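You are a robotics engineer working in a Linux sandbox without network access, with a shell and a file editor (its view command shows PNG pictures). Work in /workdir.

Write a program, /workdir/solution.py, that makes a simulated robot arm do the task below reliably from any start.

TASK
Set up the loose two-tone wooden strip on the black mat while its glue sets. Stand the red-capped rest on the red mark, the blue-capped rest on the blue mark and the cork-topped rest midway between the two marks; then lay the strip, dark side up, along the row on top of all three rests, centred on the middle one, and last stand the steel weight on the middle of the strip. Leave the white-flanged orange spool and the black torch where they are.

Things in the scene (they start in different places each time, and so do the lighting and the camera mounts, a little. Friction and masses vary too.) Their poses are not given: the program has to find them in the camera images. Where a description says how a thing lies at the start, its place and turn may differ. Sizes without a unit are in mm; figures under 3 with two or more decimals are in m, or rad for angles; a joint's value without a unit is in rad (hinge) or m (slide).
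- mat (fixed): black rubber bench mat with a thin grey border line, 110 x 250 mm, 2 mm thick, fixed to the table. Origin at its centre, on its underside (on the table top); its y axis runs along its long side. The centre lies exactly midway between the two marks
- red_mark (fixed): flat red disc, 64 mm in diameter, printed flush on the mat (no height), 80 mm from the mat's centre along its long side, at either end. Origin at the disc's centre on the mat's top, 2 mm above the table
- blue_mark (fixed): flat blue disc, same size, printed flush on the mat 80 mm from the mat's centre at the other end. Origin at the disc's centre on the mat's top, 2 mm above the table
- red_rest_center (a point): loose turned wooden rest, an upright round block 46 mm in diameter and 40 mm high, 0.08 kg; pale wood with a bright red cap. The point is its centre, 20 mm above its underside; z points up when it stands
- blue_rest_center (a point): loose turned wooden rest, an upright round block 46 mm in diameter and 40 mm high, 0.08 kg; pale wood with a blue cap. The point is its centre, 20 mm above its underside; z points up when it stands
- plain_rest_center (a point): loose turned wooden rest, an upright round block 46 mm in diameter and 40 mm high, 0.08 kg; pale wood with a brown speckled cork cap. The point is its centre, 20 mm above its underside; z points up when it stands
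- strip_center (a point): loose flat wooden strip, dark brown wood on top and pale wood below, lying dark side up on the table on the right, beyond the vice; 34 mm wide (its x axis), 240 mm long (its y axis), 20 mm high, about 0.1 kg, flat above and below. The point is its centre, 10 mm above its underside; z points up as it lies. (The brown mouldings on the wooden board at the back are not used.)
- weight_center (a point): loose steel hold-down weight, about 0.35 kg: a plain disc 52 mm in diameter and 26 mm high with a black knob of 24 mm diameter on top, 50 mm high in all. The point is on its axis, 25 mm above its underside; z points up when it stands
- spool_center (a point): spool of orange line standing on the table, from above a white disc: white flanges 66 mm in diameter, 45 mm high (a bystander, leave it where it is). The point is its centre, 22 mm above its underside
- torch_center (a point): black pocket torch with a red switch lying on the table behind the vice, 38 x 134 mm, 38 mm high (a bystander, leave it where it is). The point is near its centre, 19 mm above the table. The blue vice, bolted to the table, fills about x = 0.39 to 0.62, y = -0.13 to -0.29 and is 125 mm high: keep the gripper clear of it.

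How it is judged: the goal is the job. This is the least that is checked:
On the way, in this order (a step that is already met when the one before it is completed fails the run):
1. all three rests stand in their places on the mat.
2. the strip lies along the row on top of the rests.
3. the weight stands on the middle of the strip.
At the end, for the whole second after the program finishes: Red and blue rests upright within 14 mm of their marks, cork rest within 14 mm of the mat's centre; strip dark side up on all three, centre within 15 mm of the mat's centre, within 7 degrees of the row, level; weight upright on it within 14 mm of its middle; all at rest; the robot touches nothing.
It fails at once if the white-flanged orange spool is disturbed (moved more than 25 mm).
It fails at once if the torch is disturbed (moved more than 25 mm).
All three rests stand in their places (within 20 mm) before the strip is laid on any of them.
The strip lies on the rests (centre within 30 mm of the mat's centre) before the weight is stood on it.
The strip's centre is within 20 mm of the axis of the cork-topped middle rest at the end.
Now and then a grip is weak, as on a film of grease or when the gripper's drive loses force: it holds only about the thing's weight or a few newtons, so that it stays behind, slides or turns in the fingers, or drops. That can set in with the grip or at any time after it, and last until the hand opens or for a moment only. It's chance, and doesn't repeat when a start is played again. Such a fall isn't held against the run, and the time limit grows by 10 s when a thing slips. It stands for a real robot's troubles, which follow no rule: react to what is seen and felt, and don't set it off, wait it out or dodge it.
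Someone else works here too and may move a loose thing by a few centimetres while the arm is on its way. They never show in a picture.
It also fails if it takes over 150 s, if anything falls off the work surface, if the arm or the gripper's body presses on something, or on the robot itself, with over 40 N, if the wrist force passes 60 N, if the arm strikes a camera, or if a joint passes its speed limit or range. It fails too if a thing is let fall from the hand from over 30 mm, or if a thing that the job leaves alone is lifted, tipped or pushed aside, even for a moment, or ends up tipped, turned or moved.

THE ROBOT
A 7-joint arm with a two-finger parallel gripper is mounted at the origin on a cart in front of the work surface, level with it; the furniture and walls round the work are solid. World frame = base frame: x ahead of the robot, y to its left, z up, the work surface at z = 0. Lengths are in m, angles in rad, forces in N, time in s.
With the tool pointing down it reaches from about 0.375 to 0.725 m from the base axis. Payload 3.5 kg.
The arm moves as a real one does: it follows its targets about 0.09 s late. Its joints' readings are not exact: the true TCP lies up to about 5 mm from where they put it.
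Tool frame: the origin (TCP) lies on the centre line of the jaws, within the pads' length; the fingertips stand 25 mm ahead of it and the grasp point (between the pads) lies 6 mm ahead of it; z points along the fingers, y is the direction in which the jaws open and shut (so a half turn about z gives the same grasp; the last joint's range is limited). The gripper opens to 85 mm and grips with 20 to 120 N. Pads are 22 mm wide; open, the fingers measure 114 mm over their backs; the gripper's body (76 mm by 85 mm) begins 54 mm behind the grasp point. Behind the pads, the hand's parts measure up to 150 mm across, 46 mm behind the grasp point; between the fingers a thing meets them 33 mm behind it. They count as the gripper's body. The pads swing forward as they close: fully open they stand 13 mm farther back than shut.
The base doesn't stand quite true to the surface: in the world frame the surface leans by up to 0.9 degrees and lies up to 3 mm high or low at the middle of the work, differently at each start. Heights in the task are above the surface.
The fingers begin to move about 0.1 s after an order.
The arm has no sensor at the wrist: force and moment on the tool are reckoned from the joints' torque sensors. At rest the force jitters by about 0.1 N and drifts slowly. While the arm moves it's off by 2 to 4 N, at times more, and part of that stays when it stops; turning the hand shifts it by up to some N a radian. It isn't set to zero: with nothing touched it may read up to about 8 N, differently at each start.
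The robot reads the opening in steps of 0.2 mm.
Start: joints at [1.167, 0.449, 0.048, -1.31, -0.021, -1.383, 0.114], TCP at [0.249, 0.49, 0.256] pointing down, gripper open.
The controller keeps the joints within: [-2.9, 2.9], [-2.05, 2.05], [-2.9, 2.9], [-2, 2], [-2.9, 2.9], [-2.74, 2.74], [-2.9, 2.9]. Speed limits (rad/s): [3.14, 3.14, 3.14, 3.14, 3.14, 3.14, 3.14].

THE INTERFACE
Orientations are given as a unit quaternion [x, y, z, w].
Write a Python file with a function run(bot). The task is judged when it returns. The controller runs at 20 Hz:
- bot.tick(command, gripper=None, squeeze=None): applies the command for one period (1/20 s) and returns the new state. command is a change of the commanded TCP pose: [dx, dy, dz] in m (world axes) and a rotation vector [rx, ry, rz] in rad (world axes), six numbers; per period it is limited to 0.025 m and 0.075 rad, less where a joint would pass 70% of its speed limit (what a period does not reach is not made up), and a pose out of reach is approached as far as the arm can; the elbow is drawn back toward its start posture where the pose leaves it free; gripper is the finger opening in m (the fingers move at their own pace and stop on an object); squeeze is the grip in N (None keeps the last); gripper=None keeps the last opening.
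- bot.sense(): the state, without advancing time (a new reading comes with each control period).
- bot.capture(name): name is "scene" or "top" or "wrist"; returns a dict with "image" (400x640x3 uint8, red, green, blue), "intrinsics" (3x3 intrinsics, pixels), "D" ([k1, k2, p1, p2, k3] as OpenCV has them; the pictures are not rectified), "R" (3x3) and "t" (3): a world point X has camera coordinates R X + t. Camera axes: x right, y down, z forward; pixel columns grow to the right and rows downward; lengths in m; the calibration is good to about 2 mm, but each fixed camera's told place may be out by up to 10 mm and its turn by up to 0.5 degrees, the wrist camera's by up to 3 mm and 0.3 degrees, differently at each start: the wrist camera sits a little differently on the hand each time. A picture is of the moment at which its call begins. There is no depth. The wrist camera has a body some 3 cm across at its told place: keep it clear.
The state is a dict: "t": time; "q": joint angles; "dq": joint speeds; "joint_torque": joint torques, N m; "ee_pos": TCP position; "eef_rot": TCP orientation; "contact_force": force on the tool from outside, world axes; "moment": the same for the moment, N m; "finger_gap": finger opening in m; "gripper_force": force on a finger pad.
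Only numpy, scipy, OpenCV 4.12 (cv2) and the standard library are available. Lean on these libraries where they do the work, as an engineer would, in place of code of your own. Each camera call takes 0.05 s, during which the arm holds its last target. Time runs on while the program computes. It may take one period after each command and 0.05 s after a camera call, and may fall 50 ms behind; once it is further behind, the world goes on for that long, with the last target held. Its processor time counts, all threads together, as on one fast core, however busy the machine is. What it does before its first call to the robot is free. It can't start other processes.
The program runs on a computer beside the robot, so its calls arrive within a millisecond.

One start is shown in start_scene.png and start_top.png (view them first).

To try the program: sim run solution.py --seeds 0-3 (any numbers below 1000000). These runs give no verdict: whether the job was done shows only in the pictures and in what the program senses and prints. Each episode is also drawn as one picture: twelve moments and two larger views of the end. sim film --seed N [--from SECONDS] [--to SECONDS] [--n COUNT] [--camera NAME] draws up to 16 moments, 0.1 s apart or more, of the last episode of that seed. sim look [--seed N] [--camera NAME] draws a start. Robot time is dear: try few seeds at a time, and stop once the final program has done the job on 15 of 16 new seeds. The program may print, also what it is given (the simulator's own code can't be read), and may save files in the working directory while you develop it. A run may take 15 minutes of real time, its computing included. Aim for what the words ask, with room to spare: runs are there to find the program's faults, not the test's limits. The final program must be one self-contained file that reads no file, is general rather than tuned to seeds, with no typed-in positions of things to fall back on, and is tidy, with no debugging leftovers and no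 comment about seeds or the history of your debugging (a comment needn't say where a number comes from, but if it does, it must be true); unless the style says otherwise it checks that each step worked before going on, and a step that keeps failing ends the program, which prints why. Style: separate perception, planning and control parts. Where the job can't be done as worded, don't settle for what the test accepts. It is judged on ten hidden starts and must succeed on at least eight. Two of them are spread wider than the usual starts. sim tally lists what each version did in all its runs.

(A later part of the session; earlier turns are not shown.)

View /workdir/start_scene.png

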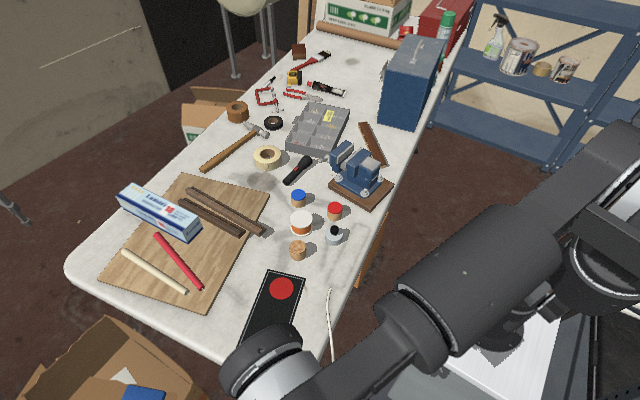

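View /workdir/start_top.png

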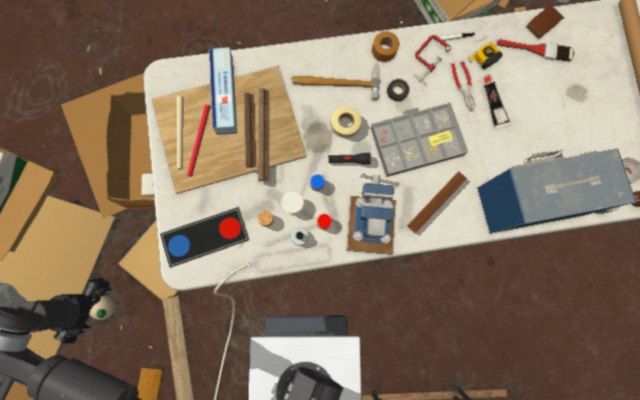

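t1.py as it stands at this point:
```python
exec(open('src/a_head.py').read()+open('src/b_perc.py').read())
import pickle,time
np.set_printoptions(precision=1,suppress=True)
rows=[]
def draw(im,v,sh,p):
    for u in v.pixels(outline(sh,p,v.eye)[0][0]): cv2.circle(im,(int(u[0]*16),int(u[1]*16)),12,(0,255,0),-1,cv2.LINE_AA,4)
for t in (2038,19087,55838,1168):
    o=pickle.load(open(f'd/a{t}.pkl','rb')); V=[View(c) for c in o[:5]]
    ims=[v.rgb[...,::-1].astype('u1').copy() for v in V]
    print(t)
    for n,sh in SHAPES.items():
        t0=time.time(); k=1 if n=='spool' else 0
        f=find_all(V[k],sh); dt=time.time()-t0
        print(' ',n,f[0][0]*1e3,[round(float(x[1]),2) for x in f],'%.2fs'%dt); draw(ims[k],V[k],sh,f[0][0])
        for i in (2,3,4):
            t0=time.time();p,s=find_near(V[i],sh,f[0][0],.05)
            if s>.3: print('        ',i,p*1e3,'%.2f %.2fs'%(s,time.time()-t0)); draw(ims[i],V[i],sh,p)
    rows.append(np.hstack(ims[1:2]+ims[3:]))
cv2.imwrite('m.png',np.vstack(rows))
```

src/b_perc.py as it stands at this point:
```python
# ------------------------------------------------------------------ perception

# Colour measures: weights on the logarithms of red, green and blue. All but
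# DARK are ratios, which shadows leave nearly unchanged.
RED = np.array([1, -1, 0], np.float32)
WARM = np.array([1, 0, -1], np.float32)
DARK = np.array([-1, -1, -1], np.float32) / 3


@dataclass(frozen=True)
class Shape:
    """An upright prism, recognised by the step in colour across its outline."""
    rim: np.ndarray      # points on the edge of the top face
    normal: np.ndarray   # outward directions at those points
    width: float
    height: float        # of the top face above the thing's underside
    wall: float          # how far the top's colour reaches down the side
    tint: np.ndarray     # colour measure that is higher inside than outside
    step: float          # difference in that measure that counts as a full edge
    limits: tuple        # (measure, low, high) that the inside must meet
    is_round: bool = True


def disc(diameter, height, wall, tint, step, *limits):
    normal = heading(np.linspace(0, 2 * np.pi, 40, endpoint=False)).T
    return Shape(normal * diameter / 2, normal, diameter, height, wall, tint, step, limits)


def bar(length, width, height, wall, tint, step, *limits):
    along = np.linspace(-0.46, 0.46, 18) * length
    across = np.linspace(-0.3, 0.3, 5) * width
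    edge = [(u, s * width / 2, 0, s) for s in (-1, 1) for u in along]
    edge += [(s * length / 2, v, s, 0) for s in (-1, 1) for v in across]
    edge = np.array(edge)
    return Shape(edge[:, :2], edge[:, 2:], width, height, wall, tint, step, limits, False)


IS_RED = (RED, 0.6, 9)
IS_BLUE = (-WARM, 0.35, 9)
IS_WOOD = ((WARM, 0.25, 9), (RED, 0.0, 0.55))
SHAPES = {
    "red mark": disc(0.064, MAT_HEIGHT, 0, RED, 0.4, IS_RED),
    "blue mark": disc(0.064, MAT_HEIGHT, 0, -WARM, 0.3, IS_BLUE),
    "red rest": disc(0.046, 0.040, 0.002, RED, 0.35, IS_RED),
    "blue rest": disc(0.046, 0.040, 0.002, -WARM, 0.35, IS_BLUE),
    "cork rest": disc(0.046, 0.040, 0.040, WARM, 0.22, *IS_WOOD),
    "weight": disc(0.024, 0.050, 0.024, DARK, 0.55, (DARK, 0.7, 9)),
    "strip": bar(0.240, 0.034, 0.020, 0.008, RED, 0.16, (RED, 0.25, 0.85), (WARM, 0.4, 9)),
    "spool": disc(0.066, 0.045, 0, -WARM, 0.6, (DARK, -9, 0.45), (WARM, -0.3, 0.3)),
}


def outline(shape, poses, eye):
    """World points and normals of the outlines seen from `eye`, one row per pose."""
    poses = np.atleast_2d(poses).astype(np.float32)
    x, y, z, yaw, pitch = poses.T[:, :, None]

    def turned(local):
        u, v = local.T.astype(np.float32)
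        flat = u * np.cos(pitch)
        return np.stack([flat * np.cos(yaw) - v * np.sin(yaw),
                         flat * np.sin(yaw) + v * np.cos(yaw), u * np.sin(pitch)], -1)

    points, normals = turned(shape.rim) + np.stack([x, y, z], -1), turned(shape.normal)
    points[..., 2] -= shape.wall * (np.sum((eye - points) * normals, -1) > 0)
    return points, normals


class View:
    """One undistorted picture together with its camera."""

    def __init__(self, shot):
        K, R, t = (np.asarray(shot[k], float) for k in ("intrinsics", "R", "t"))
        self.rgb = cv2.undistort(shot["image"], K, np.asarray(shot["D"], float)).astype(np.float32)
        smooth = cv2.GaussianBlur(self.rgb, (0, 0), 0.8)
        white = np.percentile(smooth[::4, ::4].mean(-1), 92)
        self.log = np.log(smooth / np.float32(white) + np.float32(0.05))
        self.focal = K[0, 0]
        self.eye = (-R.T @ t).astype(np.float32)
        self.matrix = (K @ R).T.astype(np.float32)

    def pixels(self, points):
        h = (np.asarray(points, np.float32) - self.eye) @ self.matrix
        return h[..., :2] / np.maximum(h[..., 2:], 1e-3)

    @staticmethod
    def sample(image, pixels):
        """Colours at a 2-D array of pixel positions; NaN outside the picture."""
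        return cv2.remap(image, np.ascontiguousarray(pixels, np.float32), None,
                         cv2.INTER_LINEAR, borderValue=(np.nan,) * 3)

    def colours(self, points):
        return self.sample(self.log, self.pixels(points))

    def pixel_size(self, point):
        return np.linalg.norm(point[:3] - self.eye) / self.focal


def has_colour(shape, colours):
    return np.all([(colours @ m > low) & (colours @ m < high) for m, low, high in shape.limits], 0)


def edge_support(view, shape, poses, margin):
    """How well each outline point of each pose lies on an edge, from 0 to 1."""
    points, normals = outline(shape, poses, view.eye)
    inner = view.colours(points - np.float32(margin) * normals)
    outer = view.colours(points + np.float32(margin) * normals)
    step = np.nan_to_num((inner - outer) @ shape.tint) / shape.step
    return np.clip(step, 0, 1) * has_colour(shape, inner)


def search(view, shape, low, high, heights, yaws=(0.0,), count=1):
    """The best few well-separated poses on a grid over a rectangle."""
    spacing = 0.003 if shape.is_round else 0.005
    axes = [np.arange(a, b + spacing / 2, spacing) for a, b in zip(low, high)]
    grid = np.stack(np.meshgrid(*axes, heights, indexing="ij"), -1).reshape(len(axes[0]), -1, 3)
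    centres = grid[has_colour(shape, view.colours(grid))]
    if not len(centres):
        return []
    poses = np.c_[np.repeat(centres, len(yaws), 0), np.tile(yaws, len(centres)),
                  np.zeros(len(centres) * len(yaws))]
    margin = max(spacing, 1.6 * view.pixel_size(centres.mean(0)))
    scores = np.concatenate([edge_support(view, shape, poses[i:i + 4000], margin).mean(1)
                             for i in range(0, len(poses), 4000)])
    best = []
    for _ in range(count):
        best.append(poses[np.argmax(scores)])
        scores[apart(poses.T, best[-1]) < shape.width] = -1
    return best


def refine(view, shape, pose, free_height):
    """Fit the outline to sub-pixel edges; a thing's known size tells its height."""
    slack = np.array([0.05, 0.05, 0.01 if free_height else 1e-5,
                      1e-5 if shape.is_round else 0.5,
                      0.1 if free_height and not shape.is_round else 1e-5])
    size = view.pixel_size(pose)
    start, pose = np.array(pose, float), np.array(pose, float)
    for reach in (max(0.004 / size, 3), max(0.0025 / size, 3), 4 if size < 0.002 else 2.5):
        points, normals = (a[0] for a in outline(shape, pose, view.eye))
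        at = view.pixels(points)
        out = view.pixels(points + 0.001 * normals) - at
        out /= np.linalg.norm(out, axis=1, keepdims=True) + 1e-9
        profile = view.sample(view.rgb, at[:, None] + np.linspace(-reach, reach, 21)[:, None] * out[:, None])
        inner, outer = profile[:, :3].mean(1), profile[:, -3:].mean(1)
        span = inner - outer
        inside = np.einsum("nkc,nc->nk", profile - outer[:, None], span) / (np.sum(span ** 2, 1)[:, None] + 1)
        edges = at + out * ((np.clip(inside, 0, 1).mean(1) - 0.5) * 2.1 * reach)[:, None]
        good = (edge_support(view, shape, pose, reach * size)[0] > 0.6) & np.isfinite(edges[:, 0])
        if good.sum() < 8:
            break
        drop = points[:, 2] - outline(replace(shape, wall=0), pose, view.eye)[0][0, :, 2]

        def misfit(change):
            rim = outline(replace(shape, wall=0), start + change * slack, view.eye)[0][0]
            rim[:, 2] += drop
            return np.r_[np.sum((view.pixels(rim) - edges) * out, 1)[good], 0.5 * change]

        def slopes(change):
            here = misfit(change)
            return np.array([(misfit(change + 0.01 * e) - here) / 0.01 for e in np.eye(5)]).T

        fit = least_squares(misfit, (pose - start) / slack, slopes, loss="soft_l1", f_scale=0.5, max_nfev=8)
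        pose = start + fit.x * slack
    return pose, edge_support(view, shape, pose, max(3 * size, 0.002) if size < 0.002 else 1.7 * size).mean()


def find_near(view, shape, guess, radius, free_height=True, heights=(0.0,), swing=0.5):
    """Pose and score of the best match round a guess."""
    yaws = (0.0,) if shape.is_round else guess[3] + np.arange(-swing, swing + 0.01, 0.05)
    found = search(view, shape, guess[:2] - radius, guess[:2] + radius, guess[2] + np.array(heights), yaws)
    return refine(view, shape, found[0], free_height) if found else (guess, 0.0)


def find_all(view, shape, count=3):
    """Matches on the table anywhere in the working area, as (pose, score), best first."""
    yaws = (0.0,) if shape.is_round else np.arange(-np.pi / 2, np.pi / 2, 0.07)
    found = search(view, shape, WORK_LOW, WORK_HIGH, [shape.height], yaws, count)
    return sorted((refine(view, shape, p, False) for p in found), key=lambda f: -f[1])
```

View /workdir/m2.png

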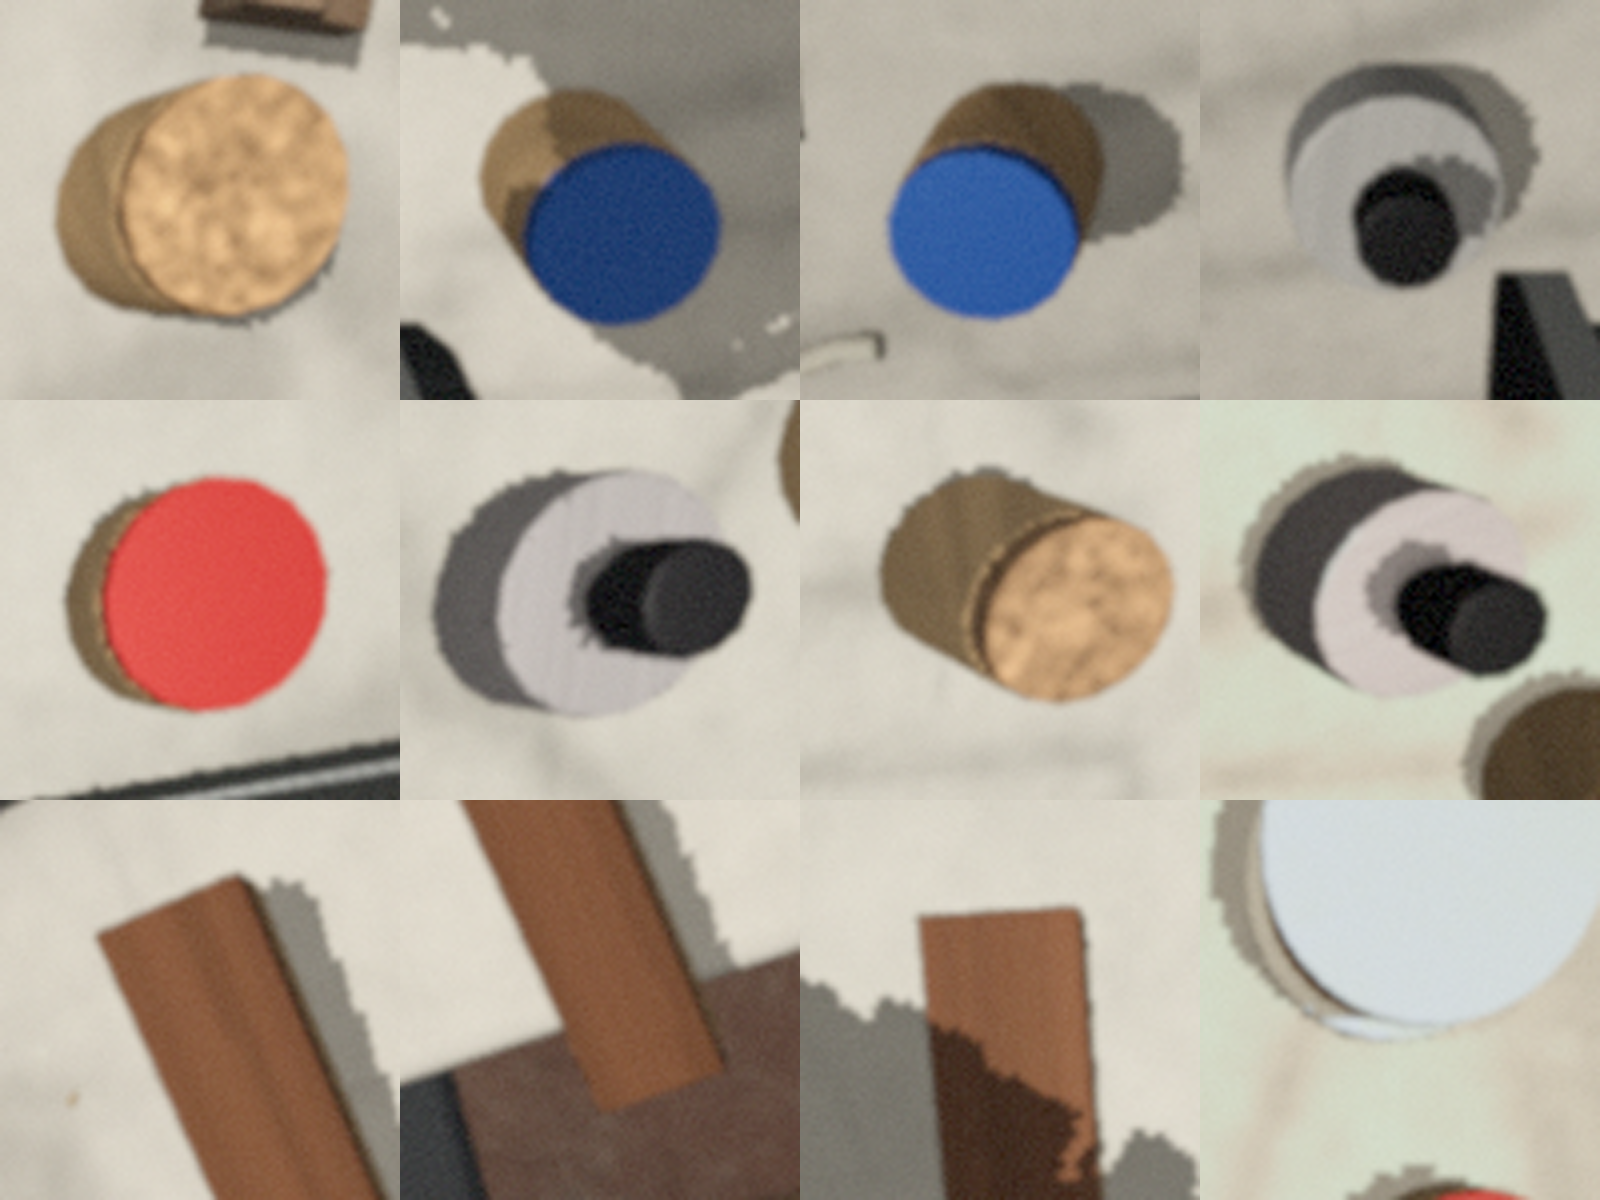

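```bash
cd /workdir; python3 - <<'E'
s=open('src/b_perc.py').read()
s=s.replace('''disc(0.046, 0.040, 0.002, RED''','''disc(0.0435, 0.040, 0.003, RED''').replace('''disc(0.046, 0.040, 0.002, -WARM''','''disc(0.0435, 0.040, 0.003, -WARM''')
s=s.replace('''disc(0.046, 0.040, 0.040, WARM''','''disc(0.044, 0.040, 0.040, WARM''').replace('disc(0.024, 0.050, 0.024, DARK, 0.55, (DARK, 0.7, 9))','disc(0.022, 0.050, 0.024, DARK, 0.6, (DARK, 0.7, 9))')
s=s.replace('0, -WARM, 0.6, (DARK, -9, 0.45), (WARM, -0.3, 0.3)),\n}','''0, -RED, 0.5, (DARK, -9, 0.45), (WARM, -0.3, 0.3)),
}
# Under the strip a rest shows only the foot of its wooden side.
FEET = {name: disc(0.046, 0.040, 0.040, tint, 0.2, *IS_WOOD)
        for name, tint in zip(RESTS, (-RED, WARM, WARM))}''')
s=s.replace("centres = grid[has_colour(shape, view.colours(grid))]","""radius = np.hypot(grid[..., 0], grid[..., 1])
    centres = grid[has_colour(shape, view.colours(grid)) & (radius > 0.32) & (radius < 0.77)]""")
s=s.replace("1.6 * view.pixel_size","2.2 * view.pixel_size").replace("max(3 * size, 0.002) if size < 0.002 else 1.7 * size","max(2.4 * size, 0.002)")
s+='''def find_marks(view, guesses):
    """Both marks; their known spacing tells how far below the camera the mat lies."""
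    found = [find_near(view, SHAPES[name], guess, 0.045, free_height=False) for name, guess in guesses.items()]
    if min(score for _, score in found) < 0.5:
        raise Failure("the wrist camera cannot see both marks")
    scale = MARK_SPACING / apart(found[0][0], found[1][0])
    return {name: view.eye + (pose[:3] - view.eye) * scale for name, (pose, _) in zip(guesses, found)}


def find_spool(side_view, known):
    """The spool, by its orange line, shifted as this camera misplaces the known things."""
    matches = find_all(side_view, SHAPES["spool"])
    if not matches:
        raise Failure("the spool is not to be seen")
    seen = {name: find_near(side_view, SHAPES[name], known[name], 0.04, False) for name in RESTS}
    errors = [known[name][:2] - pose[:2] for name, (pose, score) in seen.items() if score > 0.6]
    return matches[0][0][:2] + (np.median(errors, 0) if errors else 0)


def find_clutter(view, cells):
    """Which cells of the table hold something dark or coloured."""
    colours = view.colours(np.dstack([cells, np.full(cells.shape[:2], 0.02)]))
    table = np.nanmedian(colours[colours @ DARK < 0.2], 0)
    colours = np.nan_to_num(colours - table)
    mask = (colours @ DARK > 0.8) | (np.abs(colours @ WARM) > 0.3)
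    return cv2.morphologyEx(mask.astype(np.uint8), cv2.MORPH_OPEN, np.ones((3, 3), np.uint8)) > 0


'''
open('src/b_perc.py','w').write(s)
E
cat > src/c_plan.py <<'E'
# -------------------------------------------------------------------- planning

@dataclass(frozen=True)
class Grip:
    """How a thing is held."""
    width: float       # between the pads
    opening: float     # of the jaws on the way in and out
    tips: float        # height of the fingertips above the thing's underside
    ledge: float       # height of a face that the tips feel for first, or NaN
    squeeze: float
    radius: float      # of the thing, seen from above


GRIPS = {name: Grip(0.046, 0.068, 0.011, np.nan, 40, 0.023) for name in RESTS}
GRIPS["strip"] = Grip(0.034, 0.058, 0.004, 0.0, 60, 0.121)
GRIPS["weight"] = Grip(0.024, 0.042, 0.029, 0.026, 60, 0.026)

LOOSE_HEIGHT = 0.050   # of the tallest loose thing
HEADROOM = 0.020       # kept under whatever the hand carries
TURN_RANGE = 2.3       # of the hand's yaw, either way from pointing away from the base
CELL = 0.003


def tip_reach(gap):
    """How far the fingertips stand ahead of the TCP; they swing back as the jaws open."""
    return 0.025 - 0.013 * (gap / 0.085) ** 3


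def vice_distance(points):
    return np.linalg.norm(np.maximum(0, np.maximum(VICE_LOW - points, points - VICE_HIGH)), axis=-1)


def usable_yaws(yaws, place):
    """The yaws that the last joint can reach at a place, unwrapped for it."""
    turns = wrap(np.asarray(yaws, float) - bearing(place))
    return bearing(place) + turns[np.abs(turns) <= TURN_RANGE]


def rotated(points, yaw):
    return np.asarray(points) @ np.array([heading(yaw), heading(yaw + np.pi / 2)])


class Mat:
    """Where everything belongs, given the two marks."""

    def __init__(self, marks):
        red, blue = marks["red mark"][:3], marks["blue mark"][:3]
        self.centre = (red + blue) / 2
        self.yaw = bearing(blue - red)
        rest, strip = SHAPES["cork rest"].height, SHAPES["strip"].height
        undersides = {"red rest": red, "cork rest": self.centre, "blue rest": blue,
                      "strip": self.centre + [0, 0, rest], "weight": self.centre + [0, 0, rest + strip]}
        self.goals = {name: np.r_[p + [0, 0, SHAPES[name].height], self.yaw, 0] for name, p in undersides.items()}

    def covers(self, points, margin):
        local = rotated(points - self.centre[:2], -self.yaw)
        return np.all(np.abs(local) < np.add(MAT_HALF, margin), -1)

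    def viewpoint(self):
        """A hand pose from which the wrist camera sees the row slightly from the side."""
        yaw = bearing(self.centre) + wrap(self.yaw + np.pi / 2 - bearing(self.centre), np.pi)
        return np.r_[self.centre[:2] + 0.03 * heading(yaw), 0.20, yaw, 0]


class Table:
    """Free room on the table: things that stay put, and loose things wherever they now are."""
    CELLS = np.stack(np.meshgrid(*(np.arange(a, b, CELL) for a, b in zip(WORK_LOW, WORK_HIGH)), indexing="ij"), -1)

    def __init__(self, clutter, spool, mat, poses):
        fixed = clutter & ~mat.covers(self.CELLS, 0.012) & (self.loose_room(self.CELLS, poses) > 0.014)
        self.fixed_room = distance_transform_edt(~fixed) * CELL
        self.spool = spool

    @staticmethod
    def loose_room(points, poses):
        room = np.full(points.shape[:-1], 1.0)
        for name, pose in poses.items():
            if name == "strip":
                local = np.abs(rotated(points - pose[:2], -pose[3])) - (0.120, 0.017)
                room = np.minimum(room, np.linalg.norm(np.maximum(local, 0), axis=-1))
            else:
                room = np.minimum(room, np.linalg.norm(points - pose[:2], axis=-1) - GRIPS[name].radius)
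        return room

    def spool_room(self, points):
        return np.linalg.norm(points - self.spool, axis=-1) - SHAPES["spool"].width / 2

    def room(self, points, others):
        """Distance from each point to the nearest obstacle."""
        index = np.moveaxis((points - WORK_LOW) / CELL, -1, 0)
        fixed = map_coordinates(self.fixed_room, index, order=1, mode="nearest")
        return np.minimum.reduce([fixed, self.spool_room(points) - 0.004, self.loose_room(points, others)])

    def best_yaw(self, name, place, yaws, liked, others):
        """The hand's yaw that leaves fingers, body and camera most room at a place."""
        half = GRIPS[name].opening / 2
        fingers = [(x, s * (half + y)) for x in (-0.012, 0, 0.012) for y in (0, 0.018) for s in (-1, 1)]
        body = [(x, y) for x in (-0.04, 0.04) for y in (-0.075, 0, 0.075)] + [(0.095, 0), (0.095, 0.04)]

        def merit(yaw):
            low = self.room(place[:2] + rotated(fingers, yaw), others).min()
            high = vice_distance(place[:2] + rotated(body, yaw)).min()
            return min(low, 0.025) + min(high, 0.02) - 0.002 * abs(yaw - liked)

        return max(usable_yaws(yaws, place), key=merit)

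    def route(self, name, start, end, others):
        """Waypoints [x, y, height of the underside] that pass over as little as possible."""
        start, end, radius = start[:2], end[:2], GRIPS[name].radius
        share = np.linspace(0, 1, 25)[:, None]
        line = start + share * (end - start)
        stacked = [pose[2] for pose in others.values() if apart(pose, end) < 0.13 or apart(pose, start) < 0.13]
        low = max([LOOSE_HEIGHT] + stacked) + HEADROOM
        near_vice = vice_distance(line) < (radius + 0.03 if name == "strip" else radius)
        if near_vice.any():
            high = VICE_HEIGHT + 0.03
            first, last = np.flatnonzero(near_vice)[[0, -1]]
            if near_vice[-5:].any():
                return [np.r_[start, high], np.r_[end, high]]
            return [np.r_[start, high], np.r_[line[last + 1], high], np.r_[end, low]]

        def cost(via):
            path = np.r_[start + share * (via - start), via + share * (end - via)]
            reach = np.linalg.norm(path, axis=1)
            if reach.min() < min(REACH[0], reach[0], reach[-1]) - 1e-6 or vice_distance(via) < 0.11:
                return np.inf
            overlap = np.maximum(0, radius + 0.012 - self.room(path, others))
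            return apart(start, via) + apart(via, end) + 8 * overlap.max() + 20 * overlap.mean()

        side = heading(bearing(end - start) + np.pi / 2)
        detours = [line[i] + d * side for i in (6, 12, 18) for d in np.linspace(-0.09, 0.09, 10)]
        via = min(detours, key=cost)
        if name == "strip" or apart(start, end) < 0.08 or cost(via) > cost(line[12]) - 0.02:
            return [np.r_[start, low], np.r_[end, low]]
        return [np.r_[start, low], np.r_[via, low], np.r_[end, low]]


def misplacement(name, pose, goal, tolerance):
    """Why a thing does not count as being at its goal, or None if it does."""
    if apart(pose, goal) > tolerance:
        return f"{1000 * apart(pose, goal):.0f} mm from its place"
    if name not in RESTS and abs(pose[2] - goal[2]) > 0.02:
        return "at the wrong height"
    if name == "strip" and (abs(wrap(pose[3] - goal[3], np.pi)) > 0.07 or abs(pose[4]) > 0.09):
        return "askew"
    return None


def next_move(mat, poses):
    """The next thing to move and whether it must be taken off the mat; None when all is done."""
    upper = [name for name in ("weight", "strip") if mat.covers(poses[name][:2], 0.0)]
    for name in sorted(RESTS, key=lambda n: -mat.goals[n][1]) + ["strip", "weight"]:
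        above = [other for other in upper if name in RESTS or (name, other) == ("strip", "weight")]
        if misplacement(name, poses[name], mat.goals[name], 0.012 if above else 0.007):
            return (above[0], True) if above else (name, False)
    return None


E
cat > src/d_ctrl.py <<'E'
# --------------------------------------------------------------------- control

PERIOD = 0.05


class Setback(Exception):
    """An attempt went wrong; the job may try again."""


def orientation(yaw, pitch):
    """Tool pointing down with its x axis along yaw, that axis raised by pitch."""
    return Rotation.from_euler("ZYX", [yaw, -pitch, np.pi])


def minimum_jerk(share):
    share = np.clip(share, 0, 1)
    return share ** 3 * (10 - 15 * share + 6 * share ** 2)


class Arm:
    """Moves the hand between poses [x, y, z, yaw, pitch] and minds what it holds."""

    def __init__(self, bot):
        self.bot = bot
        self.state = bot.sense()
        self.held_width = None
        self.adopt_measured_pose()

    def measured(self):
        position = np.array(self.state["ee_pos"])
        yaw, pitch, _ = Rotation.from_quat(self.state["eef_rot"]).as_euler("ZYX")
        return np.r_[position, bearing(position) + wrap(yaw - bearing(position)), -pitch]

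    def adopt_measured_pose(self):
        self.target = self.measured()
        self.rotation = Rotation.from_quat(self.state["eef_rot"])

    def step(self, pose, **jaws):
        rotation = orientation(*pose[3:])
        turn = (rotation * self.rotation.inv()).as_rotvec()
        self.state = self.bot.tick(np.r_[pose[:3] - self.target[:3], turn], **jaws)
        self.target, self.rotation = np.array(pose), rotation

    def wait(self, seconds):
        for _ in range(round(seconds / PERIOD)):
            self.step(self.target)

    def settle(self):
        """Wait until the arm is still, then count from where it really is."""
        still = 0
        for _ in range(16):
            before = self.state["ee_pos"]
            self.step(self.target)
            still = still + 1 if np.linalg.norm(self.state["ee_pos"] - before) < 0.00025 else 0
            if still == 3:
                break
        self.adopt_measured_pose()

    def view(self, camera="wrist"):
        return View(self.bot.capture(camera))

    def has_lost_load(self):
        return self.held_width is not None and self.state["finger_gap"] < self.held_width - 0.008

    def move(self, *poses):
        """A smooth move through waypoints, each leg beginning as the one before fades out."""
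        origin = self.target
        legs = np.diff([origin, *poses], axis=0)
        length, turn = np.linalg.norm(legs[:, :3], axis=1), np.linalg.norm(legs[:, 3:], axis=1)
        acceleration = 1.6 if self.held_width is None else 1.2
        spans = np.max([length * 1.875 / 0.43, np.sqrt(5.8 * length / acceleration),
                        turn * 1.875 / 1.35, np.sqrt(5.8 * turn / 6), np.full(len(legs), 0.15)], 0)
        starts = np.r_[0, np.cumsum(spans[:-1] - 0.4 * np.minimum(spans[:-1], spans[1:]))]
        for t in np.arange(PERIOD, starts[-1] + spans[-1] + PERIOD, PERIOD):
            before = self.target
            self.step(origin + minimum_jerk((t - starts) / spans) @ legs)
            if self.has_lost_load():
                self.brake(self.target - before)
                raise Setback("it slipped out of the fingers")

    def brake(self, velocity):
        for share in (0.8, 0.6, 0.4, 0.2):
            self.step(self.target + share * velocity)

    def to_height(self, z):
        self.move(np.r_[self.target[:2], z, self.target[3:]])

    def lower(self, floor, speed, slow_from=-1.0, force=5.0):
        """Go straight down until something resists; the TCP's height there, or None at the floor."""
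        readings, rate = [self.state["contact_force"][2]], 0.0
        while self.target[2] > floor + 1e-6:
            rate = min(rate + 0.012, speed if self.target[2] > slow_from else 0.014)
            self.step(self.target - [0, 0, min(rate * PERIOD, self.target[2] - floor), 0, 0])
            readings.append(self.state["contact_force"][2])
            if readings[-1] - np.median(readings[-12:-1]) > force:
                height = self.state["ee_pos"][2]
                self.step(np.r_[self.target[:2], height, self.target[3:]])
                return height
        return None

    def set_jaws(self, gap, squeeze=None):
        """Order an opening without waiting for it."""
        self.step(self.target, gripper=gap, squeeze=squeeze)

    def await_jaws(self):
        self.wait(0.15)
        for _ in range(20):
            before = self.state["finger_gap"]
            self.step(self.target)
            if abs(self.state["finger_gap"] - before) < 0.0003:
                break

    def grip(self, width, squeeze):
        self.set_jaws(0.0, squeeze)
        self.await_jaws()
        self.wait(0.15)
        if abs(self.state["finger_gap"] - width) > 0.005:
            raise Setback(f"the jaws closed to {1000 * self.state['finger_gap']:.0f} mm")
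        self.held_width = width

    def release(self, gap):
        self.held_width = None
        self.set_jaws(gap)
        self.await_jaws()


E
cat > src/e_job.py <<'E'
# ------------------------------------------------------------------------- job

ATTEMPTS = 5
SURE = 0.6             # outline score at which a thing counts as seen
TRAVEL_HEIGHT = 0.19   # of the empty hand, above the vice


class Job:
    def __init__(self, bot):
        self.arm = Arm(bot)
        self.parked = self.arm.target.copy()
        self.poses = {}

    def say(self, text):
        print(f"{self.arm.state['t']:6.1f} s  {text}")

    def others(self, name):
        return {other: pose for other, pose in self.poses.items() if other != name}

    def travel(self, pose):
        """Take the empty hand to a pose, staying above everything on the way."""
        here = self.arm.target
        line = np.linspace(here[:2], pose[:2], 20)
        height = TRAVEL_HEIGHT if vice_distance(line).min() < 0.06 else 0.15
        way = [np.r_[p[:2], height, p[3:]] for p in (here, pose) if p[2] < height - 0.005]
        if here[2] < height - 0.005 and pose[2] < height - 0.005 and apart(here, pose) < 0.06:
            way = []
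        self.arm.move(*way, pose)
        self.arm.settle()

    # Looking

    def survey(self):
        """Find everything with the fixed cameras, then tie them to the hand by the marks."""
        top, side = self.arm.view("top"), self.arm.view("scene")
        for name in ("red mark", "blue mark", *GRIPS):
            matches = find_all(top, SHAPES[name], 5)
            if not matches or matches[0][1] < SURE:
                raise Failure(f"the {name} is not to be seen")
            self.poses[name] = matches[0][0]
        spool = find_spool(side, self.poses)
        rough = {name: self.poses.pop(name) for name in ("red mark", "blue mark")}
        self.viewpoint = Mat(rough).viewpoint()
        self.travel(self.viewpoint)
        self.mat = Mat(find_marks(self.arm.view(), rough))
        self.top_error = np.r_[(Mat(rough).centre - self.mat.centre)[:2], 0, 0, 0]
        self.poses = {name: pose - self.top_error for name, pose in self.poses.items()}
        self.homes = dict(self.poses)
        clutter = find_clutter(top, Table.CELLS + self.top_error[:2])
        self.table = Table(clutter, spool - self.top_error[:2], self.mat, self.poses)

    def sight(self, view, name, radius, **options):
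        """Look for a thing round its last known pose; remember it and say so if it is there."""
        pose, score = find_near(view, SHAPES[name], self.poses[name], radius, **options)
        DEBUG(name, pose, score)
        if score >= SURE:
            self.poses[name] = pose
        return score >= SURE

    def relocate(self, name):
        """Get the arm out of the way and search the whole table for a thing."""
        self.travel(self.parked)
        matches = find_all(self.arm.view("top"), SHAPES[name], 5)
        matches = [(pose - self.top_error, score) for pose, score in matches if score >= SURE]
        if not matches:
            raise Failure(f"the {name} is nowhere to be seen the right way up")
        self.poses[name] = max(matches, key=lambda m: m[1] - 0.5 * apart(m[0], self.poses[name]))[0]

    def inspect(self):
        """Measure whatever should be on the mat."""
        self.travel(self.viewpoint)
        view = self.arm.view()
        present = [name for name in GRIPS if self.mat.covers(self.poses[name][:2], 0.0)]
        for name in present:
            if name in RESTS and "strip" in present:
                pose, score = find_near(view, FEET[name], self.mat.goals[name], 0.03, False)
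                DEBUG("foot", pose, score)
                seen = score > 0.25
                if seen:
                    self.poses[name] = pose
            elif name in RESTS:
                self.poses[name][2] = self.mat.goals[name][2]
                seen = self.sight(view, name, 0.05, free_height=False)
            else:
                seen = self.sight(view, name, 0.04, free_height=name == "strip")
            if not seen:
                self.say(f"the {name} is not where it was put")
                self.relocate(name)
            else:
                DEBUG("  err " + name, self.poses[name] - self.mat.goals[name], 0)

    # Handling

    def grasp_pose(self, name, above_top):
        """The hand's pose over a thing, with the yaw at which it is best gripped."""
        pose = self.poses[name]
        yaws = pose[3] + np.array([0, np.pi]) if name == "strip" else np.arange(0, 2 * np.pi, np.pi / 18)
        liked = bearing(pose) if name == "strip" else self.arm.target[3]
        yaw = self.table.best_yaw(name, pose, yaws, liked, self.others(name))
        return np.r_[pose[:2], pose[2] + above_top, yaw, 0]

    def approach(self, name):
        """Bring the open jaws just above a thing, following it if it has been moved."""
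        arm, grip = self.arm, GRIPS[name]
        arm.set_jaws(0.085)
        for attempt in range(5):
            self.travel(self.grasp_pose(name, 0.17 if name == "strip" else 0.115))
            view, expected = arm.view(), self.poses[name]
            if not self.sight(view, name, 0.07):
                self.relocate(name)
                continue
            if name == "strip" and apart(expected, self.poses[name]) > 0.025:
                continue
            for other, pose in self.others(name).items():
                if other != "strip" and apart(pose, self.poses[name]) < 0.15 and not self.mat.covers(pose[:2], 0):
                    self.sight(view, other, 0.045, free_height=False)
            arm.set_jaws(grip.opening)
            tallest = max([LOOSE_HEIGHT] + [p[2] for p in self.poses.values() if apart(p, self.poses[name]) < 0.15])
            hover = self.grasp_pose(name, tallest + 0.04 - self.poses[name][2])
            arm.move(hover)
            arm.settle()
            expected = self.poses[name]
            if self.sight(arm.view(), name, 0.015, swing=0.1) and apart(expected, self.poses[name]) < 0.008:
                return hover[3]
            self.say(f"the {name} has moved")
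            arm.set_jaws(0.085)
        raise Setback("it could not be lined up with the jaws")

    def pick(self, name):
        """Grip a thing where it stands."""
        arm, grip = self.arm, GRIPS[name]
        yaw = self.approach(name)
        pose = self.poses[name]
        arm.move(np.r_[pose[:2], arm.target[2], yaw, 0])
        underside = pose[2] - SHAPES[name].height
        if np.isnan(grip.ledge):
            if arm.lower(underside + grip.tips + tip_reach(grip.width), 0.045) is not None:
                raise Setback("the fingers met something on the way down")
            arm.wait(0.1)
        else:
            ledge = underside + grip.ledge + tip_reach(grip.opening)
            touch = arm.lower(ledge - 0.015, 0.045, ledge + 0.010)
            DEBUG("touch", np.array([touch or 0, ledge]), 0)
            if touch is None or touch > ledge + 0.013:
                raise Setback("the fingers did not land beside it")
            underside += touch - ledge
            arm.to_height(underside + grip.tips + tip_reach(grip.width))
        arm.grip(grip.width, grip.squeeze)
        self.poses[name][2] = underside + SHAPES[name].height
        return underside

    def in_hand(self, name):
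        """The held thing's pose relative to the hand (along, across, up, yaw, pitch), or None."""
        view, hand = self.arm.view(), self.arm.measured()
        grip, shape = GRIPS[name], SHAPES[name]
        guess = hand + [0, 0, shape.height - grip.tips - tip_reach(grip.width), 0, 0]
        pose, score = find_near(view, shape, guess, 0.012, heights=np.arange(-0.024, 0.007, 0.006), swing=0)
        relative = np.r_[rotated(pose[:2] - hand[:2], -hand[3]), pose[2:] - hand[2:]]
        DEBUG("hand " + name, relative, score)
        return relative if score > 0.3 else None

    def transfer(self, name, goal):
        """Pick a thing up and set it down at a goal pose."""
        arm, grip = self.arm, GRIPS[name]
        underside = self.pick(name)
        source, others = self.poses[name], self.others(name)
        drop = arm.measured()[2] - underside
        self.in_hand(name)
        yaws = goal[3] + np.array([0, np.pi]) if name != "weight" else arm.target[3] + np.arange(0, 6, 0.5)
        yaw = self.table.best_yaw(name, goal, yaws, arm.target[3], others)
        route = np.array(self.table.route(name, source, goal, others))
        lengths = np.r_[0, np.cumsum(np.linalg.norm(np.diff(route[:, :2], axis=0), axis=1) + 1e-6)]
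        turns = arm.target[3] + (yaw - arm.target[3]) * lengths / lengths[-1]
        way = np.c_[route + [0, 0, drop], turns, np.zeros(len(route))]
        arm.to_height(way[0, 2])
        arm.wait(0.1)
        self.in_hand(name)
        arm.move(*way[1:])
        arm.settle()
        self.in_hand(name)
        arm.move(way[-1])
        landing = goal[2] - SHAPES[name].height + drop
        touch = arm.lower(landing - 0.012, 0.03, landing + 0.006, 4.0)
        DEBUG("land", np.array([touch or 0, landing]), 0)
        arm.release(grip.opening)
        self.poses[name] = goal.copy()
        arm.to_height(arm.target[2] + 0.045)

    def recover(self, name):
        """Let go after a setback and note where the thing is likely to be."""
        arm = self.arm
        if arm.held_width is not None:
            self.poses[name] = np.r_[arm.measured()[:2], SHAPES[name].height, arm.target[3], 0]
            arm.held_width = None
            arm.to_height(max(arm.target[2], 0.15))
        arm.release(GRIPS[name].opening)
        arm.to_height(max(arm.target[2], 0.15))

    def do(self):
        self.survey()
        attempts = dict.fromkeys(GRIPS, 0)
        while move := next_move(self.mat, self.poses):
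            name, in_the_way = move
            attempts[name] += 1
            if attempts[name] > ATTEMPTS:
                raise Failure(f"the {name} is not in its place after {ATTEMPTS} attempts")
            self.say(f"moving the {name}" + (" out of the way" if in_the_way else ""))
            try:
                self.transfer(name, self.homes[name] if in_the_way else self.mat.goals[name])
                self.arm.set_jaws(0.085)
                self.inspect()
            except Setback as setback:
                self.say(f"{name}: {setback}")
                self.recover(name)
        self.say("done: everything is in its place")


def run(bot):
    cv2.setNumThreads(1)
    try:
        Job(bot).do()
    except Failure as failure:
        print(f"stopped: {failure}")
E
cat > src/z_dev.py <<'E'


import pickle, os
np.set_printoptions(precision=1,suppress=True,linewidth=150)
LOG={'caps':[],'ticks':[],'dbg':[]}
def DEBUG(n,p,s):
    LOG['dbg'].append((len(LOG['caps'])-1,n,np.array(p),s)); print('          #%d'%(len(LOG['caps'])-1),n,np.array(p)*1e3,'%.2f'%s)
class Spy:
    def __init__(s,b): s.b=b
    def sense(s): return s.b.sense()
    def tick(s,c,**k):
        r=s.b.tick(c,**k); LOG['ticks'].append(r); return r
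    def capture(s,n):
        c=s.b.capture(n); LOG['caps'].append(dict(c,name=n,s=s.b.sense())); return c
_run=run
def run(bot):
    tag='%d'%(abs(bot.sense()['contact_force'][0])*1e4); print('tag',tag)
    try: _run(Spy(bot))
    finally: pickle.dump(LOG,open(f'd/r{tag}.pkl','wb'))
E
cat > mk.sh <<'E'
cat src/[a-e]_*.py src/z_dev.py > dev.py
cat src/[a-e]_*.py | grep -v 'DEBUG(' > solution.py
E
sh mk.sh; OMP_NUM_THREADS=1 python3 t1.py | grep -v '^      '; sim run dev.py --seeds 2-3
```

```text
2038
  red mark [476.2 229.3   2.    0.    0. ] [1.0, 0.4, 0.31] 0.07s
  blue mark [476.7 390.7   2.   -0.    0. ] [1.0, 0.45, 0.38] 0.08s
  red rest [584. -57.  40.   0.   0.] [1.0, 0.64, 0.35] 0.08s
  blue rest [414. 127.  40.   0.   0.] [1.0, 0.76, 0.59] 0.08s
  cork rest [588.3 141.7  40.    0.    0. ] [1.0, 0.73, 0.68] 0.25s
  weight [443.8  -1.7  50.    0.    0. ] [1.0, 0.91, 0.9] 0.20s
  strip [ 516.8 -392.6   20.   172.9   -0. ] [1.0, 1.0, 0.53] 1.87s
  spool [648.7   3.9  45.   -0.   -0. ] [0.25, 0.22, 0.2] 0.18s
19087
  red mark [487.6 103.9   2.    0.    0. ] [1.0, 0.4, 0.21] 0.07s
  blue mark [444.7 257.4   2.   -0.    0. ] [1.0, 0.38, 0.34] 0.07s
  red rest [573.5 152.5  40.    0.   -0. ] [1.0, 0.64, 0.39] 0.07s
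  blue rest [605.  -37.3  40.    0.    0. ] [1.0, 0.68, 0.6] 0.06s
  cork rest [464.1 -11.   40.    0.    0. ] [1.0, 0.73, 0.7] 0.20s
  weight [566.3  32.2  50.   -0.    0. ] [1.0, 0.92, 0.87] 0.19s
  strip [ 505.6 -410.1   20.  -150.    -0. ] [1.0, 1.0, 0.53] 1.57s
  spool [ 428.7 -406.6   45.     0.     0. ] [0.23, 0.21, 0.2] 0.20s
55838
  red mark [479.6 226.6   2.   -0.    0. ] [1.0, 0.35, 0.2] 0.09s
  blue mark [481.7 385.4   2.    0.    0. ] [1.0, 0.42, 0.4] 0.07s
  red rest [415.2 129.2  40.   -0.    0. ] [1.0, 0.64, 0.35] 0.06s
  blue rest [486.  -22.9  40.   -0.    0. ] [1.0, 0.81, 0.64] 0.09s
  cork rest [519.7  78.3  40.   -0.    0. ] [1.0, 0.89, 0.78] 0.20s
  weight [448.6  44.4  50.    0.    0. ] [1.0, 0.92, 0.89] 0.16s
  strip [ 559.8 -410.6   20.  -788.6    0. ] [1.0, 1.0, 0.61] 0.37s
  spool [664.  -9.  45.   0.   0.] [0.24, 0.24, 0.23] 0.27s
1168
  red mark [463.4 363.6   2.   -0.    0. ] [1.0, 0.38, 0.27] 0.08s
  blue mark [479.1 204.7   2.    0.   -0. ] [1.0, 0.43, 0.32] 0.09s
  red rest [543.5 -32.5  40.   -0.    0. ] [1.0, 0.7, 0.35] 0.08s
  blue rest [505.7 121.4  40.    0.    0. ] [1.0, 0.86, 0.68] 0.08s
  cork rest [412.4 -62.9  40.    0.    0. ] [1.0, 0.74, 0.64] 0.19s
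  weight [461.7  11.   50.   -0.    0. ] [1.0, 0.9, 0.88] 0.18s
  strip [ 530.  -424.3   20.   -40.     0. ] [1.0, 0.13, 0.02] 0.34s
  spool [642.5 -18.5  45.    0.    0. ] [0.27, 0.25, 0.24] 0.25s
seed 2: ran (95.61 s, 2.71 s of it while the program computed)
  peaks (forces smoothed over 0.04 s; joint_speed as a share of its limit): {'wrist_N': 44.55, 'joint_speed': 0.64}; upsets: ['red_rest was moved 19 mm at 35.3 s']
  printed:
    tag 2038
       4.0 s  moving the blue rest
              #3 blue rest [398.7 121.   38.3   0.    0. ] 1.00
              #3 weight [428.8  -4.4  50.    0.    0. ] 0.60
              #4 blue rest [398.7 121.2  37.6   0.    0. ] 1.00
              #5 hand blue rest [ 2.  -1.8  8.5  0.6  0.6] 1.00
              #6 hand blue rest [ 2.2 -2.   9.   1.4  3.8] 1.00
              #7 hand blue rest [   3.2   -2.4    9.9 1569.3    0.8] 1.00
              #7 land [36.  35.4] 0.00
              #8 blue rest [454. 375.  42.   0.  -0.] 0.98
              #8   err blue rest [   -4.7    -5.3     0.  -1573.2    -0. ] 0.00
      18.7 s  moving the blue rest
              #9 blue rest [455.1 377.3  44.6   0.   -0. ] 0.81
              #10 blue rest [456.6 376.3  47.2  -0.   -0. ] 0.99
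              #11 hand blue rest [  0.4  -2.5   5.3 870.6  -0.9] 1.00
              #12 hand blue rest [  0.1  -2.3   4.7 871.9  -1. ] 1.00
              #13 hand blue rest [   0.3   -2.3    4.8 1568.8   -1.5] 1.00
              #13 land [41.  35.6] 0.00
              #14 blue rest [454.3 378.2  42.    0.    0. ] 0.99
              #14   err blue rest [   -4.5    -2.1     0.  -1573.2     0. ] 0.00
      32.3 s  moving the cork rest
              #15 cork rest [571.3 136.   37.6   0.    0. ] 1.00
              #16 cork rest [571.  136.8  37.3   0.    0. ] 1.00
              #17 hand cork rest [  0.6  -1.5   7.  172.   -1.3] 1.00
              #18 hand cork rest [  0.4  -1.5   7.1 172.7   2. ] 0.88
              #19 hand cork rest [   1.2   -1.7    7.9 1567.7   -0.3] 1.00
              #19 land [34.6 35.7] 0.00
              #20 cork rest [456.1 294.6  42.    0.   -0. ] 1.00
              #20   err cork rest [   -2.9    -5.7     0.  -1573.2    -0. ] 0.00
              #20 blue rest [454.3 378.2  42.   -0.    0. ] 0.99
              #20   err blue rest [   -4.5    -2.1     0.  -1573.2     0. ] 0.00
      46.5 s  moving the red rest
              #21 red rest [590.6 -69.3  39.6   0.    0. ] 1.00
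              #22 red rest [590.8 -69.6  37.8   0.   -0. ] 1.00
              #23 hand red rest [    1.5    -1.8     6.9 -1222.9     1.1] 1.00
              #24 hand red rest [    1.6    -1.8     6.9 -1222.1     1.8] 1.00
              #25 hand red rest [    1.7    -1.8     7.1 -1574.      0.2] 1.00
              #25 land [36.2 35.6] 0.00
              #26 red rest [456.  220.9  42.   -0.   -0. ] 0.99
              #26   err red rest [   -3.2     0.6     0.  -1573.2    -0. ] 0.00
              #26 cork rest [456.  294.7  42.    0.   -0. ] 1.00
              #26   err cork rest [   -3.     -5.6     0.  -1573.2    -0. ] 0.00
              #26 blue rest [454.4 378.3  42.    0.   -0. ] 1.00
              #26   err blue rest [   -4.4    -1.9     0.  -1573.2    -0. ] 0.00
      61.4 s  moving the strip
              #27 strip [ 503.1 -394.3   10.   176.5    0.5] 0.94
              #28 strip [ 506.  -393.5   10.   175.9    3.7] 0.89
              #28 touch [15.5 10.9] 0.00
              #29 hand strip [-21.3   5.4 -34.1   0.    8.4] 0.31
              #30 hand strip [-18.2   5.1 -33.7  -5.9  27. ] 0.34
              #31 hand strip [ -0.3  -0.3 -31.6  -6.2   8.7] 0.27
              #31 land [70.2 69.2] 0.00
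              #32 foot [455.2 220.7  42.    0.    0. ] 0.40
              #32   err red rest [   -4.      0.4    -0.  -1573.2     0. ] 0.00
              #32 foot [454.9 294.3  42.   -0.    0. ] 0.48
              #32   err cork rest [   -4.     -6.      0.  -1573.2     0. ] 0.00
              #32 foot [452.4 377.3  42.    0.   -0. ] 0.53
              #32   err blue rest [   -6.4    -3.      0.  -1573.2    -0. ] 0.00
              #32 strip [ 454.3  299.    59.6 1562.5   22. ] 0.83
              #32   err strip [ -4.7  -1.3  -2.4 -10.7  22. ] 0.00
      79.3 s  moving the weight
              #33 weight [422.4  -3.2  32.7  -0.    0. ] 1.00
              #34 weight [421.8  -3.3  35.5  -0.    0. ] 1.00
              #34 touch [47.4 35. ] 0.00
              #35 hand weight [ -0.4   0.4 -15.3   1.4   3.7] 0.85
              #36 hand weight [  0.2   0.4 -14.4   0.3   1.6] 0.85
              #37 hand weight [   -0.4     0.2   -15.5 -1000.3     3.4] 0.83
              #37 land [114.8 114.3] 0.00
              #38 foot [455.3 220.4  42.    0.    0. ] 0.42
              #38   err red rest [   -3.9     0.1    -0.  -1573.2     0. ] 0.00
              #38 foot [449.5 269.8  42.   -0.    0. ] 0.26
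              #38   err cork rest [   -9.4   -30.5    -0.  -1573.2     0. ] 0.00
              #38 foot [452.5 377.6  42.    0.    0. ] 0.53
              #38   err blue rest [   -6.2    -2.7     0.  -1573.2     0. ] 0.00
              #38 strip [ 452.3  282.6   55.  1562.2   27.3] 0.48
      91.4 s  the strip is not where it was put
    stopped: the strip is nowhere to be seen the right way up
seed 3: ran (115.07 s, 2.08 s of it while the program computed)
  peaks (forces smoothed over 0.04 s; joint_speed as a share of its limit): {'wrist_N': 15.92, 'joint_speed': 0.55}; upsets: ['red_rest was moved 25 mm at 2.9 s']
  printed:
    tag 19087
       4.0 s  moving the blue rest
              #3 blue rest [604.  -28.9  39.8   0.    0. ] 1.00
              #3 cork rest [463.5  -4.   40.   -0.    0. ] 1.00
              #3 weight [562.   38.9  50.   -0.    0. ] 0.98
              #4 blue rest [604.6 -28.5  39.3   0.    0. ] 1.00
              #5 hand blue rest [    1.1    -1.5     6.9 -1570.5    -0.3] 1.00
              #6 hand blue rest [    1.3    -1.7     7.2 -1570.8    -0. ] 1.00
              #7 hand blue rest [    1.3    -1.7     7.5 -1844.6    -0.8] 1.00
              #7 land [33.9 32.1] 0.00
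              #8 blue rest [437.1 261.5  38.4   0.   -0. ] 0.98
              #8   err blue rest [   -1.6    -1.      0.  -1845.4    -0. ] 0.00
      19.1 s  moving the cork rest
              #9 cork rest [459.1  -4.6  33.2   0.    0. ] 1.00
              #9 weight [525.3  79.3  50.   -0.    0. ] 0.52
              #10 cork rest [459.8  -4.6  35.4  -0.    0. ] 1.00
              #11 hand cork rest [   0.7   -1.2    6.7 -348.7    2.5] 1.00
              #12 hand cork rest [   0.6   -1.1    6.6 -351.4    4. ] 1.00
              #13 hand cork rest [    1.5    -1.5     8.5 -1845.      2.1] 1.00
              #13 land [31.7 31.9] 0.00
              #14 cork rest [458.7 186.1  38.4  -0.   -0. ] 0.96
              #14   err cork rest [   -1.7     0.6     0.  -1845.4    -0. ] 0.00
              #14 blue rest [437.2 261.5  38.4   0.    0. ] 0.98
              #14   err blue rest [   -1.5    -0.9     0.  -1845.4     0. ] 0.00
      33.8 s  moving the red rest
              #15 red rest [560.4 180.4  42.2   0.    0. ] 1.00
              #15 weight [562.4  39.3  50.    0.    0. ] 0.68
              #16 red rest [560.9 180.7  41.2   0.   -0. ] 1.00
              #17 hand red rest [ 1.3 -1.8  5.7 -1.8  0.5] 1.00
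              #18 hand red rest [-0.2 -1.5  2.1 -0.8  1.4] 1.00
              #19 hand red rest [   1.5   -1.9    5.7 1296.3   -0.5] 1.00
              #19 land [36.  32.4] 0.00
              #20 red rest [480.5 107.   38.4   0.    0. ] 0.93
              #20   err red rest [   -1.5    -1.4     0.  -1845.4     0. ] 0.00
              #20 cork rest [458.9 185.8  38.4  -0.    0. ] 0.97
              #20   err cork rest [   -1.5     0.4     0.  -1845.4     0. ] 0.00
              #20 blue rest [437.3 260.7  38.4   0.   -0. ] 0.99
              #20   err blue rest [   -1.4    -1.8     0.  -1845.4    -0. ] 0.00
      47.6 s  moving the strip
              #21 strip [ 499.6 -400.8    8.5 -143.9   23.1] 0.87
              #22 strip [ 505.5 -402.1   10.9 -142.2    8. ] 0.85
              #22 touch [15.3 11.8] 0.00
              #23 hand strip [  2.7  -0.4 -31.   -3.8   4.8] 0.26
              #24 hand strip [ 45.5  -1.  -26.2 -19.9 -39.1] 0.27
              #25 hand strip [ -3.1   6.  -32.9  12.6 -33.7] 0.32
              #25 land [64.9 65.7] 0.00
              #26 foot [481.5 107.1  38.4  -0.    0. ] 0.41
              #26   err red rest [   -0.6    -1.4    -0.  -1845.4     0. ] 0.00
              #26 foot [457.9 185.6  38.4  -0.   -0. ] 0.54
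              #26   err cork rest [   -2.5     0.2     0.  -1845.4    -0. ] 0.00
              #26 foot [424.  291.3  38.4   0.    0. ] 0.48
              #26   err blue rest [  -14.7    28.8    -0.  -1845.4     0. ] 0.00
              #26 strip [ 457.2  188.5   56.4 1849.8   -8.7] 0.93
              #26   err strip [-3.2  3.1 -1.9  4.5 -8.7] 0.00
      65.0 s  moving the strip out of the way
              #27 strip [ 459.6  188.4   55.  1850.6  -13.7] 0.82
              #28 strip [ 455.7  205.2   56.3 1850.1   -7.6] 0.54
      69.2 s  the strip has moved
              #29 strip [ 459.6  188.5   54.8 1850.4  -12.9] 0.82
              #30 strip [ 459.5  191.3   56.  1846.2   14.1] 0.56
      71.5 s  the strip has moved
              #31 strip [ 459.6  188.5   54.9 1851.   -14.4] 0.82
              #32 strip [ 458.8  194.2   56.2 1846.4    2.7] 0.54
      73.8 s  the strip has moved
              #33 strip [ 459.7  188.6   55.  1850.1  -13. ] 0.83
              #34 strip [ 455.9  206.    58.  1858.8  -50.3] 0.54
      76.0 s  the strip has moved
              #35 strip [ 459.5  188.5   54.9 1850.   -12.8] 0.83
              #36 strip [ 459.5  191.9   56.1 1849.9   -5.7] 0.57
      78.2 s  the strip has moved
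      78.3 s  strip: it could not be lined up with the jaws
      79.0 s  moving the strip out of the way
              #37 strip [ 459.6  188.7   54.9 1851.3  -15.4] 0.83
              #38 strip [ 458.6  195.1   56.5 1847.5    1.9] 0.53
      80.9 s  the strip has moved
              #39 strip [ 459.8  188.    55.7 1849.3    2.1] 0.83
              #40 strip [ 456.   204.7   57.1 1848.6   -1.5] 0.57
      83.1 s  the strip has moved
              #41 strip [ 459.7  188.3   55.3 1850.7   -7.3] 0.84
              #42 strip [ 460.   189.9   56.3 1846.9   10.8] 0.58
      85.3 s  the strip has moved
              #43 strip [ 459.7  188.4   55.2 1850.3  -10.7] 0.83
              #44 strip [ 459.1  193.4   55.2 1848.8   -3.9] 0.54
      87.5 s  the strip has moved
              #45 strip [ 459.5  188.8   54.5 1850.4  -20.7] 0.83
              #46 strip [ 458.9  193.3   56.3 1845.4   10.4] 0.53
      89.7 s  the strip has moved
      89.8 s  strip: it could not be lined up with the jaws
      90.5 s  moving the strip out of the way
              #47 strip [ 459.6  188.    54.6 1848.5   -0.9] 0.83
              #48 strip [ 459.3  192.2   55.2 1848.1   -3.1] 0.55
      92.5 s  the strip has moved
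              #49 strip [ 459.7  188.5   55.  1851.2  -12.9] 0.83
              #50 strip [ 459.1  193.1   56.7 1846.     7.3] 0.53
      94.7 s  the strip has moved
              #51 strip [ 459.7  188.3   55.3 1849.9   -7.6] 0.82
              #52 strip [ 460.   189.8   56.3 1848.9   -1. ] 0.57
      96.9 s  the strip has moved
              #53 strip [ 459.6  188.5   55.1 1851.4  -13.2] 0.83
              #54 strip [ 459.   193.3   56.4 1850.1  -18.4] 0.57
      99.1 s  the strip has moved
              #55 strip [ 459.6  188.4   55.1 1851.   -10.9] 0.83
              #56 strip [ 458.9  194.    55.4 1850.    -8.3] 0.53
     101.3 s  the strip has moved
     101.4 s  strip: it could not be lined up with the jaws
     102.1 s  moving the strip out of the way
              #57 strip [ 459.6  188.5   54.8 1850.7  -13.3] 0.83
              #58 strip [ 458.6  194.5   56.2 1846.5    6.5] 0.54
     104.2 s  the strip has moved
              #59 strip [ 459.7  188.5   55.2 1850.4  -10.8] 0.83
              #60 strip [ 459.5  191.8   56.3 1847.5    0.6] 0.57
     106.4 s  the strip has moved
              #61 strip [ 459.9  188.1   56.  1849.7    0.4] 0.84
              #62 strip [ 456.7  201.4   57.2 1846.7    9. ] 0.57
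     108.6 s  the strip has moved
              #63 strip [ 459.7  188.5   55.3 1850.3   -8.8] 0.82
              #64 strip [ 458.9  194.    55.2 1849.4   -7.4] 0.53
     110.8 s  the strip has moved
              #65 strip [ 459.6  188.5   55.4 1850.4   -8.9] 0.84
              #66 strip [ 458.9  193.9   56.5 1849.   -14.4] 0.54
     113.0 s  the strip has moved
     113.1 s  strip: it could not be lined up with the jaws
    stopped: the strip is not in its place after 5 attempts
seed 2 drawn, picture: /workdir/pics/film_8_2.png
seed 3 drawn, picture: /workdir/pics/film_8_3.png
2 run
```

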